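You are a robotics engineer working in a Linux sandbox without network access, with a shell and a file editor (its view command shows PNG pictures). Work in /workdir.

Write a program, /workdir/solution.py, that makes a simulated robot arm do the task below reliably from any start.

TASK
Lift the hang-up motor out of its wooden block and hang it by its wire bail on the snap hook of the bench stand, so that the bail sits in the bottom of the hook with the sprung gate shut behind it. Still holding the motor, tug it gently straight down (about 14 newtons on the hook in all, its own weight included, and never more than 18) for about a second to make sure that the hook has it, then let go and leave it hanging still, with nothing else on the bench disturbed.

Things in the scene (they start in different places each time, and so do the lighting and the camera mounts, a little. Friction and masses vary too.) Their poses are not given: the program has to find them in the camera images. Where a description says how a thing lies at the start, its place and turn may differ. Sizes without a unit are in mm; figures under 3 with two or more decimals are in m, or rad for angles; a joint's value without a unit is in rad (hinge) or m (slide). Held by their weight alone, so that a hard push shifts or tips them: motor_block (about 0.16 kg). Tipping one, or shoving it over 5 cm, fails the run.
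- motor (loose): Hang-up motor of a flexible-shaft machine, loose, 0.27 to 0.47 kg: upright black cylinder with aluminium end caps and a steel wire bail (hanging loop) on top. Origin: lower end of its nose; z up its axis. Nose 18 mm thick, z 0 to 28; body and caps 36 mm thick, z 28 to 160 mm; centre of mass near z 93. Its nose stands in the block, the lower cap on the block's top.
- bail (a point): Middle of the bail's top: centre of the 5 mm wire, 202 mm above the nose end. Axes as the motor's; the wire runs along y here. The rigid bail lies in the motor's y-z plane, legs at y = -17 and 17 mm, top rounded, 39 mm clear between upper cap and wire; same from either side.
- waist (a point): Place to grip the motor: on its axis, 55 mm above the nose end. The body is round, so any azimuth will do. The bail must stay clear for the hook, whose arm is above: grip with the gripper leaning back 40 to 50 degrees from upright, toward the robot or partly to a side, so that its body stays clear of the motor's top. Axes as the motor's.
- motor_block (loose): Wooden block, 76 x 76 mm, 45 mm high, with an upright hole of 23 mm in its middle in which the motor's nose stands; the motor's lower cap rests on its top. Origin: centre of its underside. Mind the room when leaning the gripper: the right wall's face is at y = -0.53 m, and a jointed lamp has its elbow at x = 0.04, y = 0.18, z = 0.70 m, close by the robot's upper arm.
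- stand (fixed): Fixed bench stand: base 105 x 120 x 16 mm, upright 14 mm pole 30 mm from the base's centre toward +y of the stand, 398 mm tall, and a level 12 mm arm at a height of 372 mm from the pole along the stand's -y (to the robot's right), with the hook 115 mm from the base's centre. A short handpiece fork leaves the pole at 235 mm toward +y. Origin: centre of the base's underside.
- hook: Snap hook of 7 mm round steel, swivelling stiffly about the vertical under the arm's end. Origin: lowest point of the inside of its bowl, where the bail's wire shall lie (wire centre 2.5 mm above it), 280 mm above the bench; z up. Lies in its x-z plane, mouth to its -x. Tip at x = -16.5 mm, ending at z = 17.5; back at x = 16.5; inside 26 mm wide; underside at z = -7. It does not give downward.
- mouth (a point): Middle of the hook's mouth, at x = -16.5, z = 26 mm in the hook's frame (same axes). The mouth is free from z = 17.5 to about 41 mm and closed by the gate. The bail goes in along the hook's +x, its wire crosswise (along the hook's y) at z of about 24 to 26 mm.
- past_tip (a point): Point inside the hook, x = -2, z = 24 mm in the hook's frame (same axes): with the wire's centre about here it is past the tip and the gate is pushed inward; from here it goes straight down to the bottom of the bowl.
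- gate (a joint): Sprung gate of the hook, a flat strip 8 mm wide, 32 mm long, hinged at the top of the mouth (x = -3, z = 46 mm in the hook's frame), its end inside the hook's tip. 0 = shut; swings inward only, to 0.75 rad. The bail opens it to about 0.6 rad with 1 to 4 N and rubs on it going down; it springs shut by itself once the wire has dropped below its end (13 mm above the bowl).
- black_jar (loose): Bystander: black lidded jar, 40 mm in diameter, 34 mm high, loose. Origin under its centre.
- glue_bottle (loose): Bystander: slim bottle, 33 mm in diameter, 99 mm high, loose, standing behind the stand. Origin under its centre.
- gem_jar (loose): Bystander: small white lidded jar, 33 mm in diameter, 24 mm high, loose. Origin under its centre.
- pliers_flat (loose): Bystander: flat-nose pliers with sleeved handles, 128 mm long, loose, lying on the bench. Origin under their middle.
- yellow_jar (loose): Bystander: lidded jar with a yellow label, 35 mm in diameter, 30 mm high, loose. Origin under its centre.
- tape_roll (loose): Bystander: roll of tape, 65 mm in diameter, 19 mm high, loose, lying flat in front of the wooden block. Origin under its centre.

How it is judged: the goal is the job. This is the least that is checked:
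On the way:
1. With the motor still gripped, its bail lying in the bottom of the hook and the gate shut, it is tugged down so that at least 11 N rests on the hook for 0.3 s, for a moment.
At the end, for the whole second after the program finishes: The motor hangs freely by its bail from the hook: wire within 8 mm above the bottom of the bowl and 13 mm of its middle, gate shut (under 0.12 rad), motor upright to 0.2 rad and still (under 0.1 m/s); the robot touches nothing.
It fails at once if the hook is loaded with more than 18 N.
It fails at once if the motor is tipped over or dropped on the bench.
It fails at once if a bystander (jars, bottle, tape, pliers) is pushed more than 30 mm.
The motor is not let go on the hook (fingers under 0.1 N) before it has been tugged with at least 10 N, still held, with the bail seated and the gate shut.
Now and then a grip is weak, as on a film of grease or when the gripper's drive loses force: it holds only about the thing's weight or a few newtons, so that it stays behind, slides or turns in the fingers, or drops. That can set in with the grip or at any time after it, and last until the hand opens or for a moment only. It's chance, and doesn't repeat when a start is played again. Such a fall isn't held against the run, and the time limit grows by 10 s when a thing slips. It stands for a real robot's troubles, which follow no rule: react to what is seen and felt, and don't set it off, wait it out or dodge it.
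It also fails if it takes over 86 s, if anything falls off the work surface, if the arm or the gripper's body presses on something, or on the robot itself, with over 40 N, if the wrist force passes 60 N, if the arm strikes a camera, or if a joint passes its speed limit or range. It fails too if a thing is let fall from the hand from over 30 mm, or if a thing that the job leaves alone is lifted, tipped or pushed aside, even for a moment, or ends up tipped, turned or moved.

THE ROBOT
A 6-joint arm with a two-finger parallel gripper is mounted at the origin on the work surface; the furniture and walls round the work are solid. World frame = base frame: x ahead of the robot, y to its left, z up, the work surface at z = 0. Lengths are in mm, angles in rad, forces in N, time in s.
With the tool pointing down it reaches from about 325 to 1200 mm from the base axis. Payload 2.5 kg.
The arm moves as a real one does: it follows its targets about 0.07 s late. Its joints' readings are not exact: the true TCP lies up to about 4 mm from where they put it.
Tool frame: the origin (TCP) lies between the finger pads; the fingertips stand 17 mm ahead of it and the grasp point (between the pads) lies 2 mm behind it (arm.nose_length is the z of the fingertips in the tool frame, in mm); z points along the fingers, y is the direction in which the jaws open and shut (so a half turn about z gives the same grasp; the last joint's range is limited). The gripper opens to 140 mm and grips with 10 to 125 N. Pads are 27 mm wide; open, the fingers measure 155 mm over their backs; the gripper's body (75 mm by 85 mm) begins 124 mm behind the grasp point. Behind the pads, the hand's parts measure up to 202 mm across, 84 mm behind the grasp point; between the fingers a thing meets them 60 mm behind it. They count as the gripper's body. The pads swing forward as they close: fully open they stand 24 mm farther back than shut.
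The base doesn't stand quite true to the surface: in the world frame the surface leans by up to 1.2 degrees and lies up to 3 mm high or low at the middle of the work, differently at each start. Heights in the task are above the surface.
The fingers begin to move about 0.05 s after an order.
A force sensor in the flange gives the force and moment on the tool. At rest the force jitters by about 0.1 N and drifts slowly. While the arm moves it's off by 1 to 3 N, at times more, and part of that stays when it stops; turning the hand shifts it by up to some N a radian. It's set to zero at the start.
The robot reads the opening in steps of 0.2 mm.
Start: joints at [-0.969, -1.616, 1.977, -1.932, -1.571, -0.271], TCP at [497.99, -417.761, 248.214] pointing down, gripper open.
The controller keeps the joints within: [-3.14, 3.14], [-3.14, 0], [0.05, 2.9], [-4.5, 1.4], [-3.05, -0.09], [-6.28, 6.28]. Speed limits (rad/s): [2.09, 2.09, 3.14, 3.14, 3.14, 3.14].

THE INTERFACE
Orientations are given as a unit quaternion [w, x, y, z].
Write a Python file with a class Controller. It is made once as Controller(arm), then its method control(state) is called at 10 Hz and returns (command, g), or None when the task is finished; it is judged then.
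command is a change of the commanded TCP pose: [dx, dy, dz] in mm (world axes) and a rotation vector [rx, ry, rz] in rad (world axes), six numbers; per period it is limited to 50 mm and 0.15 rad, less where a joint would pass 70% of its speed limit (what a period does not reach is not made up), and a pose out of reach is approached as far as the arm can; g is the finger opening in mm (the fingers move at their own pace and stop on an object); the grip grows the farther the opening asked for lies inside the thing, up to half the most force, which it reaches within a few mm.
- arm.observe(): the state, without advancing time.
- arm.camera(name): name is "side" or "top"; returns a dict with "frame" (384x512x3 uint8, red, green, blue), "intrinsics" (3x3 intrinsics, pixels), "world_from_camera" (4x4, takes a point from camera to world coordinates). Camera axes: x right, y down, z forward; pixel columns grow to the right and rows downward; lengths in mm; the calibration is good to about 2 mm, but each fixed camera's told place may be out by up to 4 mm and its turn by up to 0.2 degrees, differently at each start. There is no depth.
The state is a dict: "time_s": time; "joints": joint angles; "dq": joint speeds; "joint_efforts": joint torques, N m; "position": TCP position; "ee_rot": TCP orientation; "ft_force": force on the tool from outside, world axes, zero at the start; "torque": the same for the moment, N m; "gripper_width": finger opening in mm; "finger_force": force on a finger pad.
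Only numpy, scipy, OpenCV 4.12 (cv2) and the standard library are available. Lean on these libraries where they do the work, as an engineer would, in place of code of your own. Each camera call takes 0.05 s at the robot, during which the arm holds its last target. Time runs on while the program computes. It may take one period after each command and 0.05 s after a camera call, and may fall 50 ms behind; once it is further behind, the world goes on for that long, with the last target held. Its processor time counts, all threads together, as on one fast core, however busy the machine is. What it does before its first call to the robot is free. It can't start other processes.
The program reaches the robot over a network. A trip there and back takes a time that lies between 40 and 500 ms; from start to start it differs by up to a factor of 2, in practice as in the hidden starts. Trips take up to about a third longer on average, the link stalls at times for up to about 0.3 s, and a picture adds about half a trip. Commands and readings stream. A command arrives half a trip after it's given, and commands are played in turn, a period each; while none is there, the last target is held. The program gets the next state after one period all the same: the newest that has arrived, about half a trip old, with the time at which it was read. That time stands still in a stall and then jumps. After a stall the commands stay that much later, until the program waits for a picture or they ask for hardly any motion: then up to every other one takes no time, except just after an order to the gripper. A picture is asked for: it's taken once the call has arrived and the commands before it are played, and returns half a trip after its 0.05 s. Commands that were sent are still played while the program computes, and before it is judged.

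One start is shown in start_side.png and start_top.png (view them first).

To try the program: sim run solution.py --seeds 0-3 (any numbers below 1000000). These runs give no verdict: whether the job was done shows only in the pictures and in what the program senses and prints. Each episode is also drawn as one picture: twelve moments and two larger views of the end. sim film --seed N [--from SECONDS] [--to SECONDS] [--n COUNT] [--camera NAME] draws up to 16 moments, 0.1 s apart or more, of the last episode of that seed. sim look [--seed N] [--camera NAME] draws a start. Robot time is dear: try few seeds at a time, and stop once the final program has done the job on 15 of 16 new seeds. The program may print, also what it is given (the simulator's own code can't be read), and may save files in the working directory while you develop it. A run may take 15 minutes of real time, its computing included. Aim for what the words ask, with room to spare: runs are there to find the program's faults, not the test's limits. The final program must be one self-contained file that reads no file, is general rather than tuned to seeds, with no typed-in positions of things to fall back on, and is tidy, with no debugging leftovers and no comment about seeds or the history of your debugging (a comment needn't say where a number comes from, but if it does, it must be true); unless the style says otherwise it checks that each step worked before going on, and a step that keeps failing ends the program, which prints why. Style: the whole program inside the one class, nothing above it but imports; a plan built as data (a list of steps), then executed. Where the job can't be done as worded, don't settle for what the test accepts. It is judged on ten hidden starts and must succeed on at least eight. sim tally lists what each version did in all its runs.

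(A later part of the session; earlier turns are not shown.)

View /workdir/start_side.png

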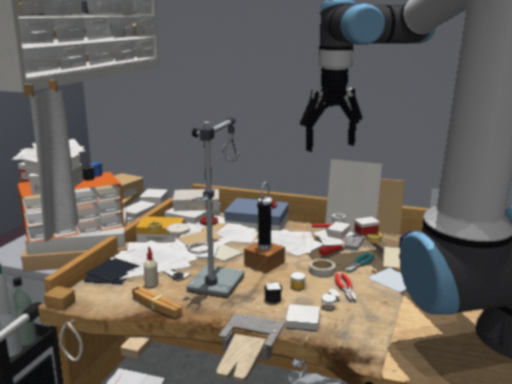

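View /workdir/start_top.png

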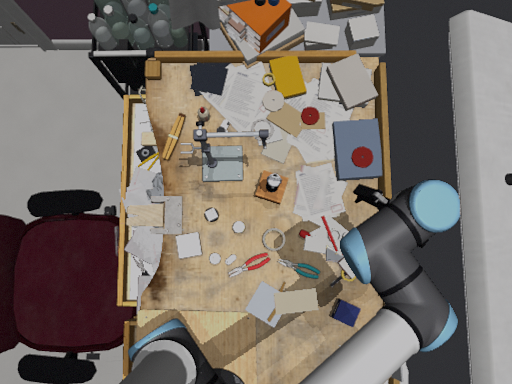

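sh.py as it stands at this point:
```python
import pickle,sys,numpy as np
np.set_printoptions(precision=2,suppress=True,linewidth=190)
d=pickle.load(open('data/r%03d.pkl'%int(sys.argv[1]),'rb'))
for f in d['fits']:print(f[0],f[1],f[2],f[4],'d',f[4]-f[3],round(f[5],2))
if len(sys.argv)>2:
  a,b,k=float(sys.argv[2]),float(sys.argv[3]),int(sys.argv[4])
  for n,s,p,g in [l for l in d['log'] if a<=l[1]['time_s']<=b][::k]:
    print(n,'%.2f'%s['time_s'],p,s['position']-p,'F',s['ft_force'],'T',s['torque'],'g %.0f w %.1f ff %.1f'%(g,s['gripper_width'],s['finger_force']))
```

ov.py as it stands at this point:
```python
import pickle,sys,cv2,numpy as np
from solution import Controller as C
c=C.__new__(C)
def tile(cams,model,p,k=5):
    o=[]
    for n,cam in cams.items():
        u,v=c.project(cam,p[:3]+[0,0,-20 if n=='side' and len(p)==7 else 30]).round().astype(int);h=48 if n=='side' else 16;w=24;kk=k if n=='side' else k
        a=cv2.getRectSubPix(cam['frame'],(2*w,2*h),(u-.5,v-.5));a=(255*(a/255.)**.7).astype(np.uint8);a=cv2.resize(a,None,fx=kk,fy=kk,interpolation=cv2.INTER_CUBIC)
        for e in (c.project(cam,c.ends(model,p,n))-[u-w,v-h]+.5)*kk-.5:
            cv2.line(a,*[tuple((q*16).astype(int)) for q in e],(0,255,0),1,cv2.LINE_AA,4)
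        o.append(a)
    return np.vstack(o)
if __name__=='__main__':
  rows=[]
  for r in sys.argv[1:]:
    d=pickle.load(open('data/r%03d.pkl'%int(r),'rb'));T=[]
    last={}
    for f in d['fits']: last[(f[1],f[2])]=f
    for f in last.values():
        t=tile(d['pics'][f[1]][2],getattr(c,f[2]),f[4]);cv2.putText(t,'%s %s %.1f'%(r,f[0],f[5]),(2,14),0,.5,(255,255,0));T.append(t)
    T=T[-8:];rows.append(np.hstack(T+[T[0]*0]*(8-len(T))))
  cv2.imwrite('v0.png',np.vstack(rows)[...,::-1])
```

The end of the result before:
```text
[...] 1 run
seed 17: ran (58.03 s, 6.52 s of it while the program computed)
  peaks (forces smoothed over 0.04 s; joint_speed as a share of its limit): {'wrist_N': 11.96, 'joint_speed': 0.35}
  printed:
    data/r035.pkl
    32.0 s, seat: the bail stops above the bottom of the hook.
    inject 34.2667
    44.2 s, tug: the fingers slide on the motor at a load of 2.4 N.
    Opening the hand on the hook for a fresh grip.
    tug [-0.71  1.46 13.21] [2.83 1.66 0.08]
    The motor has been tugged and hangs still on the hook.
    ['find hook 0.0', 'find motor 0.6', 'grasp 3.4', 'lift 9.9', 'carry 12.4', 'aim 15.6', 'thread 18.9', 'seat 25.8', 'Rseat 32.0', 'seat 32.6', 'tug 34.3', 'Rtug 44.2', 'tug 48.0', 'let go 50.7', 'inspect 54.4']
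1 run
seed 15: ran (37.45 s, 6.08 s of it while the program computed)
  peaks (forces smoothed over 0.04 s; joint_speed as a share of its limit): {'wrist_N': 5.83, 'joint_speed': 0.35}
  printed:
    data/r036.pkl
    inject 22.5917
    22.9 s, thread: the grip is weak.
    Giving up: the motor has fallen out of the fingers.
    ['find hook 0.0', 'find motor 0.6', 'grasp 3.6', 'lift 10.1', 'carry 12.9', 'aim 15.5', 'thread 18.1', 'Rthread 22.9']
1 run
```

```bash
cd /workdir; python3 sh.py 35 24 34.5 3| cut -c1-150; python3 sh.py 34 14.5 25 3| cut -c1-150;python3 sh.py 36 22 38 4| cut -c1-150; python3 ov.py 35 34 36; sim film --seed 16 --from 14.5 --to 24 --n 12
```

View /workdir/v0.png

```text
find hook 0 hook_parts [ 676.3  -109.43  286.11    0.23    0.01   -0.     -0.38    0.15] d [-1.7   6.57  6.11  0.05  0.01 -0.   -0.38 -0.03] 0.67
find motor 1 motor_parts [ 602.61 -277.89  181.95   -0.      0.     -0.01   -0.55] d [ 0.61 -1.89 -1.15 -0.    0.   -0.01 -0.18] 1.34
find motor 1 motor_parts [ 602.46 -277.68  182.04   -0.01    0.     -0.01   -0.45] d [-0.15  0.21  0.09 -0.01 -0.   -0.    0.1 ] 0.97
lift 2 motor_parts [ 601.79 -275.42  223.09    0.      0.01   -0.02   -0.74] d [-0.67  2.26 -0.95  0.01  0.01 -0.01 -0.37] 0.96
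aim 3 motor_parts [ 639.36 -119.87  269.17    0.45    0.07   -0.04   -1.11] d [ 3.66  6.06  6.88  0.07 -0.05  0.04 -0.73] 1.84
aim 3 motor_parts [ 642.06 -116.66  269.49    0.38    0.01   -0.01   -0.49] d [ 0.49  0.48 -0.93 -0.01 -0.    0.   -0.12] 1.09
Rseat 4 motor_parts [681.63 -95.1  253.37  -0.04  -0.04   0.03  -0.2 ] d [-2.18  2.83  9.29 -0.42  0.07 -0.05  0.17] 2.8
Rseat 4 motor_parts [ 676.68 -108.24  249.45    0.34    0.01   -0.     -0.92] d [ 0.27  0.79 -3.22 -0.04 -0.01  0.   -0.55] 1.35
inspect 5 motor_parts [ 677.68 -110.37  248.63   -0.      0.01   -0.     -0.27] d [ 1.31 -1.5   0.52 -0.34 -0.   -0.    0.1 ] 1.38
inspect 6 motor_parts [ 677.67 -110.4   248.6     0.      0.01   -0.     -0.28] d [ 1.3  -1.53  0.49 -0.34 -0.   -0.    0.1 ] 1.39
thread 24.09 [ 670.08 -113.02  174.06] [-1.41 -0.16 -0.36] F [-2.99 -3.04 -4.47] T [-2.39  1.72  0.12] g 20 w 32.6 ff 68.6
thread 24.40 [ 671.   -112.81  174.04] [-1.41 -0.16 -0.36] F [-3.04 -3.02 -4.6 ] T [-2.4   1.72  0.13] g 20 w 32.6 ff 68.7
thread 24.69 [ 671.93 -112.6   174.02] [-1.41 -0.16 -0.36] F [-2.23 -2.9  -4.33] T [-2.42  1.73  0.15] g 20 w 32.6 ff 68.7
thread 25.00 [ 672.88 -112.38  174.01] [-1.41 -0.16 -0.36] F [-2.62 -2.77 -4.49] T [-2.4   1.73  0.16] g 20 w 32.6 ff 68.7
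thread 25.30 [ 673.83 -112.16  173.99] [-1.4  -0.17 -0.36] F [-2.42 -2.63 -4.07] T [-2.39  1.73  0.19] g 20 w 32.6 ff 68.7
thread 25.60 [ 674.75 -111.95  173.97] [-1.41 -0.16 -0.37] F [-2.8  -2.25 -4.36] T [-2.37  1.73  0.21] g 20 w 32.6 ff 68.7
seat 25.90 [ 674.94 -111.9   173.32] [-0.65  0.01  0.26] F [-3.37 -2.98 -4.88] T [-2.36  1.74  0.21] g 20 w 32.6 ff 68.7
seat 26.20 [ 675.13 -111.84  172.34] [-0.52  0.05  0.76] F [-3.07 -2.46 -4.81] T [-2.34  1.74  0.24] g 20 w 32.6 ff 68.7
seat 26.50 [ 675.32 -111.79  171.36] [-0.52  0.05  0.75] F [-3.33 -2.3  -5.18] T [-2.33  1.74  0.24] g 20 w 32.6 ff 68.6
seat 26.80 [ 675.5  -111.73  170.38] [-0.52  0.06  0.75] F [-2.42 -2.44 -4.61] T [-2.36  1.74  0.25] g 20 w 32.6 ff 68.6
seat 27.10 [ 675.69 -111.67  169.4 ] [-0.52  0.06  0.75] F [-2.72 -2.64 -4.63] T [-2.35  1.72  0.23] g 20 w 32.6 ff 68.6
seat 27.39 [ 675.88 -111.61  168.42] [-0.52  0.06  0.78] F [-2.59 -2.48 -4.53] T [-2.37  1.74  0.22] g 20 w 32.6 ff 68.6
seat 27.67 [ 676.07 -111.56  167.44] [-0.56  0.07  0.83] F [-2.54 -2.07 -4.97] T [-2.45  1.78  0.22] g 20 w 32.6 ff 68.5
seat 27.97 [ 676.26 -111.5   166.46] [-0.6   0.11  0.77] F [-2.32 -2.08 -5.24] T [-2.57  1.87  0.24] g 20 w 32.6 ff 68.4
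seat 28.30 [ 676.44 -111.44  165.47] [-0.6   0.13  0.64] F [-2.4  -1.79 -5.69] T [-2.58  1.87  0.23] g 20 w 32.6 ff 68.5
seat 28.58 [ 676.63 -111.39  164.49] [-0.64  0.15  0.66] F [-2.48 -1.55 -6.36] T [-2.72  1.95  0.23] g 20 w 32.6 ff 68.4
seat 28.90 [ 676.82 -111.33  163.51] [-0.46  0.06  0.81] F [-1.08 -1.18 -4.49] T [-2.27  1.53 -0.06] g 20 w 32.6 ff 68.5
seat 29.18 [ 677.01 -111.27  162.53] [-0.47  0.06  0.87] F [-0.77 -1.65 -4.43] T [-2.28  1.54 -0.04] g 20 w 32.6 ff 68.5
seat 29.29 [ 677.09 -111.25  162.12] [-0.48  0.05  0.93] F [-0.79 -1.16 -4.31] T [-2.28  1.54 -0.05] g 20 w 32.6 ff 68.5
seat 29.80 [ 677.28 -111.19  161.14] [-0.43  0.07  0.64] F [-0.62 -1.86 -3.86] T [-2.29  1.55 -0.04] g 20 w 32.6 ff 68.5
seat 30.10 [ 677.46 -111.13  160.16] [-0.45  0.06  0.77] F [-1.18 -1.79 -4.24] T [-2.29  1.53 -0.06] g 20 w 32.6 ff 68.5
seat 30.40 [ 677.65 -111.08  159.18] [-0.45  0.07  0.76] F [-1.   -1.62 -3.94] T [-2.29  1.54 -0.05] g 20 w 32.6 ff 68.5
seat 30.70 [ 677.84 -111.02  158.2 ] [-0.45  0.07  0.76] F [-1.2  -1.63 -3.89] T [-2.3   1.54 -0.06] g 20 w 32.6 ff 68.5
seat 31.00 [ 678.03 -110.96  157.22] [-0.45  0.07  0.76] F [-0.58 -1.83 -4.59] T [-2.26  1.55 -0.05] g 20 w 32.6 ff 68.5
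seat 31.29 [ 678.15 -110.92  156.56] [-0.26  0.    0.65] F [-2.09 -2.6  -1.34] T [-1.67  1.17  0.02] g 20 w 32.6 ff 68.9
seat 31.57 [ 678.15 -110.92  156.56] [ 0.13 -0.14  0.2 ] F [-2.95 -3.4   2.59] T [-1.    0.73  0.09] g 20 w 32.6 ff 69.1
seat 31.89 [ 678.15 -110.92  156.56] [ 0.13 -0.15  0.2 ] F [-3.02 -3.64  2.17] T [-1.04  0.75  0.08] g 20 w 32.6 ff 69.1
seat 33.86 [ 678.15 -110.92  156.56] [ 0.13 -0.16  0.21] F [-3.   -3.49  2.27] T [-1.03  0.75  0.07] g 20 w 32.6 ff 69.1
seat 34.16 [ 678.15 -110.92  156.56] [ 0.12 -0.16  0.2 ] F [-2.99 -3.5   2.35] T [-1.05  0.75  0.07] g 20 w 32.6 ff 69.1
tug 34.47 [ 678.15 -110.92  156.56] [ 0.13 -0.15  0.21] F [-2.74 -3.79  1.89] T [-1.04  0.75  0.07] g 20 w 32.6 ff 69.1
find hook 0 hook_parts [ 678.96 -102.04  284.05    0.3     0.      0.01   -2.75    0.19] d [4.96 1.96 4.05 0.12 0.   0.01 5.25 0.01] 0.58
find motor 1 motor_parts [ 606.26 -224.94  182.6     0.17   -0.01   -0.     -3.29] d [ 4.26 -4.94  1.55  0.17 -0.01 -0.   -0.54] 1.46
find motor 1 motor_parts [ 606.4  -224.8   182.33    0.17   -0.01    0.     -3.12] d [ 0.14  0.14 -0.27 -0.09 -0.    0.    0.17] 1.06
lift 2 motor_parts [ 608.96 -225.51  223.79    0.16   -0.      0.     -3.09] d [ 2.56 -0.71 -0.53 -0.01  0.01  0.   -0.34] 0.96
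Rcarry 3 motor_parts [ 643.48 -115.99  163.82    0.11    0.06   -0.03   -2.41] d [ 1.41  2.41  4.23 -0.18 -0.1   0.05  0.34] 2.59
Rcarry 3 motor_parts [ 636.24 -115.    225.97    0.12    0.13   -0.06   -2.4 ] d [-8.46 -2.1   1.08 -0.17  0.13 -0.07  0.35] 6.06
Rcarry 3 motor_parts [ 650.54 -108.92  165.09    0.19   -0.1     0.05   -3.79] d [ 2.05 -4.21  4.3  -0.1   0.15 -0.07 -1.04] 2.83
carry 14.61 [ 633.13 -141.39  126.33] [-16.25 -50.63  -0.2 ] F [ 3.95  5.03 -0.54] T [-1.87  0.97  0.11] g 20 w 32.9 ff 61.4
carry 14.92 [ 641.46 -115.24  126.33] [-10.67 -32.97  -0.2 ] F [ 3.25  4.75 -0.22] T [-1.9   0.87  0.11] g 20 w 32.9 ff 61.4
Rcarry 15.20 [ 642.07 -113.33  127.43] [-2.02 -5.57 -1.31] F [3.71 6.17 0.14] T [-1.86  0.77  0.13] g 20 w 35.9 ff 3.4
Rcarry 15.52 [ 642.86 -111.57  127.49] [-0.79 -1.74 -0.09] F [3.91 5.44 1.8 ] T [-1.42  0.59  0.14] g 20 w 36.0 ff 0.4
Rcarry 17.87 [ 645.24 -106.29  127.67] [-2.73 -6.06 -0.23] F [3.68 5.57 2.01] T [-1.37  0.55  0.14] g 32 w 36.0 ff 0.4
Rcarry 18.18 [ 645.24 -106.29  127.67] [-0.05  0.07 -0.03] F [4.04 5.74 2.97] T [-1.31  0.51  0.13] g 35 w 36.0 ff 0.3
Rcarry 18.49 [ 645.24 -106.29  127.67] [-0.03  0.02 -0.02] F [3.79 6.13 2.63] T [-1.31  0.52  0.15] g 39 w 36.0 ff 0.3
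Rcarry 18.79 [ 645.24 -106.29  127.67] [-0.   -0.    0.01] F [3.69 5.59 3.02] T [-1.25  0.46  0.13] g 42 w 38.6 ff 0.0
Rcarry 19.07 [ 645.24 -106.29  127.67] [ 0.   -0.01  0.01] F [3.58 5.71 3.03] T [-1.25  0.46  0.12] g 60 w 41.9 ff 0.0
Rcarry 19.39 [ 645.24 -106.29  127.67] [-0.   -0.01  0.01] F [3.85 5.92 2.92] T [-1.24  0.46  0.13] g 80 w 59.2 ff 0.0
Rcarry 19.67 [ 645.24 -106.29  127.67] [-0.    0.    0.01] F [3.65 5.93 3.07] T [-1.24  0.46  0.13] g 53 w 77.3 ff 0.0
Rcarry 19.99 [ 645.24 -106.29  127.67] [-0.01 -0.    0.  ] F [3.63 5.91 2.93] T [-1.24  0.46  0.14] g 46 w 53.3 ff 0.0
Rcarry 20.28 [ 645.24 -106.29  127.67] [-0.01 -0.01 -0.  ] F [4.   5.9  2.78] T [-1.24  0.46  0.14] g 39 w 46.3 ff 0.0
Rcarry 20.58 [ 645.24 -106.29  127.67] [-0.   -0.    0.01] F [3.94 5.72 3.4 ] T [-1.24  0.45  0.13] g 32 w 39.3 ff 0.0
Rcarry 20.89 [ 645.24 -106.29  127.67] [-0.   -0.    0.01] F [4.19 5.86 2.96] T [-1.24  0.46  0.13] g 20 w 32.1 ff 0.0
Rcarry 21.18 [ 645.24 -106.29  127.67] [-0.01  0.    0.  ] F [4.01 6.04 3.15] T [-1.25  0.46  0.14] g 20 w 20.0 ff 0.0
Rcarry 21.49 [ 645.24 -106.29  127.67] [-0.   -0.    0.01] F [3.89 5.9  3.16] T [-1.24  0.46  0.13] g 20 w 20.0 ff 0.0
Rcarry 21.79 [ 645.24 -106.29  127.67] [ 0.   -0.01  0.01] F [3.78 5.93 3.34] T [-1.25  0.46  0.13] g 20 w 20.0 ff 0.0
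Rcarry 22.08 [ 645.24 -106.29  127.67] [-0.   -0.    0.01] F [3.8  5.64 3.26] T [-1.25  0.45  0.13] g 20 w 20.0 ff 0.0
Rcarry 22.38 [ 645.24 -106.29  127.67] [-0.  0.  0.] F [3.87 5.79 3.15] T [-1.24  0.46  0.13] g 20 w 20.0 ff 0.0
Rcarry 22.65 [ 645.24 -106.29  127.67] [-0.01  0.    0.01] F [3.69 5.74 3.19] T [-1.24  0.46  0.13] g 20 w 20.0 ff 0.0
find hook 0 hook_parts [ 703.91 -121.01  276.23    0.49    0.03   -0.      3.14    0.24] d [ 5.91  2.99 -3.77  0.25  0.03 -0.    3.14  0.  ] 0.7
find motor 1 motor_parts [ 572.94 -230.83  170.58   -0.34    0.02   -0.      2.84] d [ 2.94 -6.83 -2.65 -0.34  0.02 -0.   -0.3 ] 0.96
find motor 1 motor_parts [ 572.82 -230.73  170.74   -0.33    0.02   -0.      3.06] d [-0.13  0.1   0.16 -0.07 -0.   -0.    0.22] 0.76
lift 2 motor_parts [ 572.23 -228.86  212.14   -0.36    0.01   -0.02    3.14] d [-0.59  1.87 -0.6  -0.02 -0.01 -0.01 -0.  ] 0.69
aim 3 motor_parts [ 672.57 -135.66  260.07    0.42    0.01   -0.      2.67] d [ 0.25  2.33 -0.12 -0.05 -0.01  0.   -0.47] 0.86
Rthread 4 motor_parts [ 690.49 -136.88  255.37    0.59    0.15   -0.05    2.38] d [ 1.15  6.49  4.29  0.17 -0.06  0.02 -0.76] 2.22
Rthread 4 motor_parts [ 692.95 -130.54  256.84    0.43    0.05   -0.02    2.84] d [-2.72 -4.76 -3.37  0.02  0.04 -0.02 -0.3 ] 0.99
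Rthread 5 motor_parts [ 684.22 -118.81  215.73    0.22   -0.3     0.1     2.73] d [ 1.53 -1.03  4.76 -0.21  0.07 -0.03 -0.41] 5.44
Rthread 5 motor_parts [ 677.62 -147.93  255.51    0.42    0.05   -0.02    3.75] d [ 2.9  -7.68 -4.64 -0.01 -0.   -0.    0.61] 5.47
Rthread 5 motor_parts [ 676.34 -142.67  157.34    0.45    0.06   -0.02    3.21] d [-0.19 -7.99 -3.11  0.02 -0.07  0.02  0.07] 1.85
thread 22.08 [ 694.26 -128.71  162.96] [-1.31 -0.53 -0.27] F [-5.39 -3.34 -2.94] T [-2.29  0.8   0.28] g 20 w 33.1 ff 61.5
thread 22.50 [ 695.46 -128.06  162.95] [-1.31 -0.52 -0.28] F [-5.44 -3.24 -2.86] T [-2.32  0.83  0.3 ] g 20 w 33.1 ff 61.5
Rthread 22.89 [ 696.25 -127.65  162.95] [-0.94 -0.31 -0.28] F [-4.46 -2.07 -2.31] T [-2.15  0.58  0.04] g 20 w 35.7 ff 7.2
Rthread 25.10 [ 696.22 -127.65  163.61] [-0.11  0.08 -0.86] F [-4.7  -2.2  -1.95] T [-1.99  0.64  0.14] g 20 w 35.9 ff 1.6
Rthread 25.49 [ 696.12 -127.67  165.8 ] [-0.11  0.09 -2.  ] F [-4.02 -2.48 -2.83] T [-2.16  0.68  0.08] g 20 w 35.9 ff 1.5
Rthread 25.88 [ 694.92 -128.31  166.54] [ 1.03  0.71 -0.75] F [-4.17 -2.25 -3.3 ] T [-2.19  0.66  0.06] g 20 w 35.9 ff 1.5
Rthread 26.29 [ 693.08 -129.29  166.51] [ 1.7   1.07 -0.18] F [-3.57 -1.48 -2.77] T [-2.11  0.64  0.05] g 20 w 35.9 ff 1.5
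Rthread 26.69 [ 691.26 -130.26  166.48] [ 1.71  1.05 -0.14] F [-3.49 -2.06 -2.15] T [-1.98  0.59  0.01] g 20 w 35.9 ff 1.5
Rthread 27.07 [ 689.53 -131.19  166.45] [ 1.71  1.04 -0.14] F [-3.46 -1.77 -1.7 ] T [-1.98  0.59  0.02] g 20 w 35.9 ff 1.5
Rthread 27.48 [ 687.77 -132.13  166.42] [ 1.74  0.99 -0.07] F [-3.14 -1.66 -1.61] T [-1.88  0.46 -0.14] g 20 w 35.9 ff 2.2
Rthread 27.89 [ 686.19 -132.98  166.39] [1.62 0.81 0.04] F [-2.57 -1.97 -0.05] T [-1.65  0.3  -0.31] g 20 w 35.9 ff 3.5
Rthread 28.29 [ 684.49 -133.89  166.36] [ 1.67  0.9  -0.02] F [-3.99 -2.04 -2.61] T [-2.12  0.66  0.05] g 20 w 35.9 ff 1.4
Rthread 28.66 [ 682.85 -134.77  166.33] [ 1.7   1.07 -0.18] F [-4.22 -1.86 -1.54] T [-1.92  0.59  0.06] g 20 w 35.9 ff 0.9
Rthread 29.08 [ 681.1  -135.71  166.3 ] [1.76 0.95 0.02] F [-3.75 -2.12 -0.07] T [-1.52  0.37  0.01] g 20 w 35.9 ff 0.1
Rthread 29.48 [ 679.35 -136.64  166.28] [1.77 0.93 0.04] F [-3.63 -2.48  0.34] T [-1.49  0.39  0.04] g 20 w 35.9 ff 0.0
Rthread 29.90 [ 678.02 -137.36  166.25] [1.31 0.7  0.02] F [-3.54 -2.37  0.38] T [-1.5   0.42  0.05] g 20 w 35.9 ff 0.0
Rthread 32.21 [ 681.87 -127.    166.62] [-3.5  -9.49 -0.33] F [-3.61 -2.34  0.46] T [-1.53  0.44  0.05] g 20 w 35.9 ff 0.0
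Rthread 32.61 [ 681.87 -127.    166.62] [-0.01  0.07  0.  ] F [-3.62 -2.01  0.14] T [-1.51  0.43  0.06] g 35 w 35.9 ff 0.0
Rthread 33.02 [ 681.87 -127.    166.62] [0. 0. 0.] F [-3.49 -1.93  0.05] T [-1.57  0.4   0.01] g 40 w 36.5 ff 0.1
Rthread 33.39 [ 681.87 -127.    166.62] [ 0. -0.  0.] F [-4.08 -1.67  0.2 ] T [-1.53  0.44  0.05] g 53 w 40.8 ff 0.0
Rthread 33.80 [ 681.87 -127.    166.62] [-0.  0. -0.] F [-3.87 -2.02  0.18] T [-1.53  0.43  0.06] g 80 w 58.7 ff 0.0
Rthread 34.22 [ 681.87 -127.    166.62] [0. 0. 0.] F [-4.13 -1.93  0.01] T [-1.52  0.42  0.05] g 51 w 68.0 ff 0.0
Rthread 34.60 [ 681.87 -127.    166.62] [ 0. -0. -0.] F [-3.69 -1.95  0.3 ] T [-1.52  0.43  0.05] g 41 w 53.3 ff 0.0
Rthread 35.02 [ 681.87 -127.    166.62] [-0.  0. -0.] F [-4.16 -2.15  0.13] T [-1.53  0.44  0.06] g 32 w 42.2 ff 0.0
Rthread 35.41 [ 681.87 -127.    166.62] [ 0. -0. -0.] F [-4.25 -2.14 -0.01] T [-1.52  0.43  0.06] g 20 w 33.4 ff 0.0
Rthread 35.82 [ 681.87 -127.    166.62] [ 0.22 -0.05  0.27] F [-3.3  -1.82  3.22] T [-0.64 -0.02 -0.02] g 20 w 25.3 ff 58.4
picture: /workdir/pics/part_4_16.png
```

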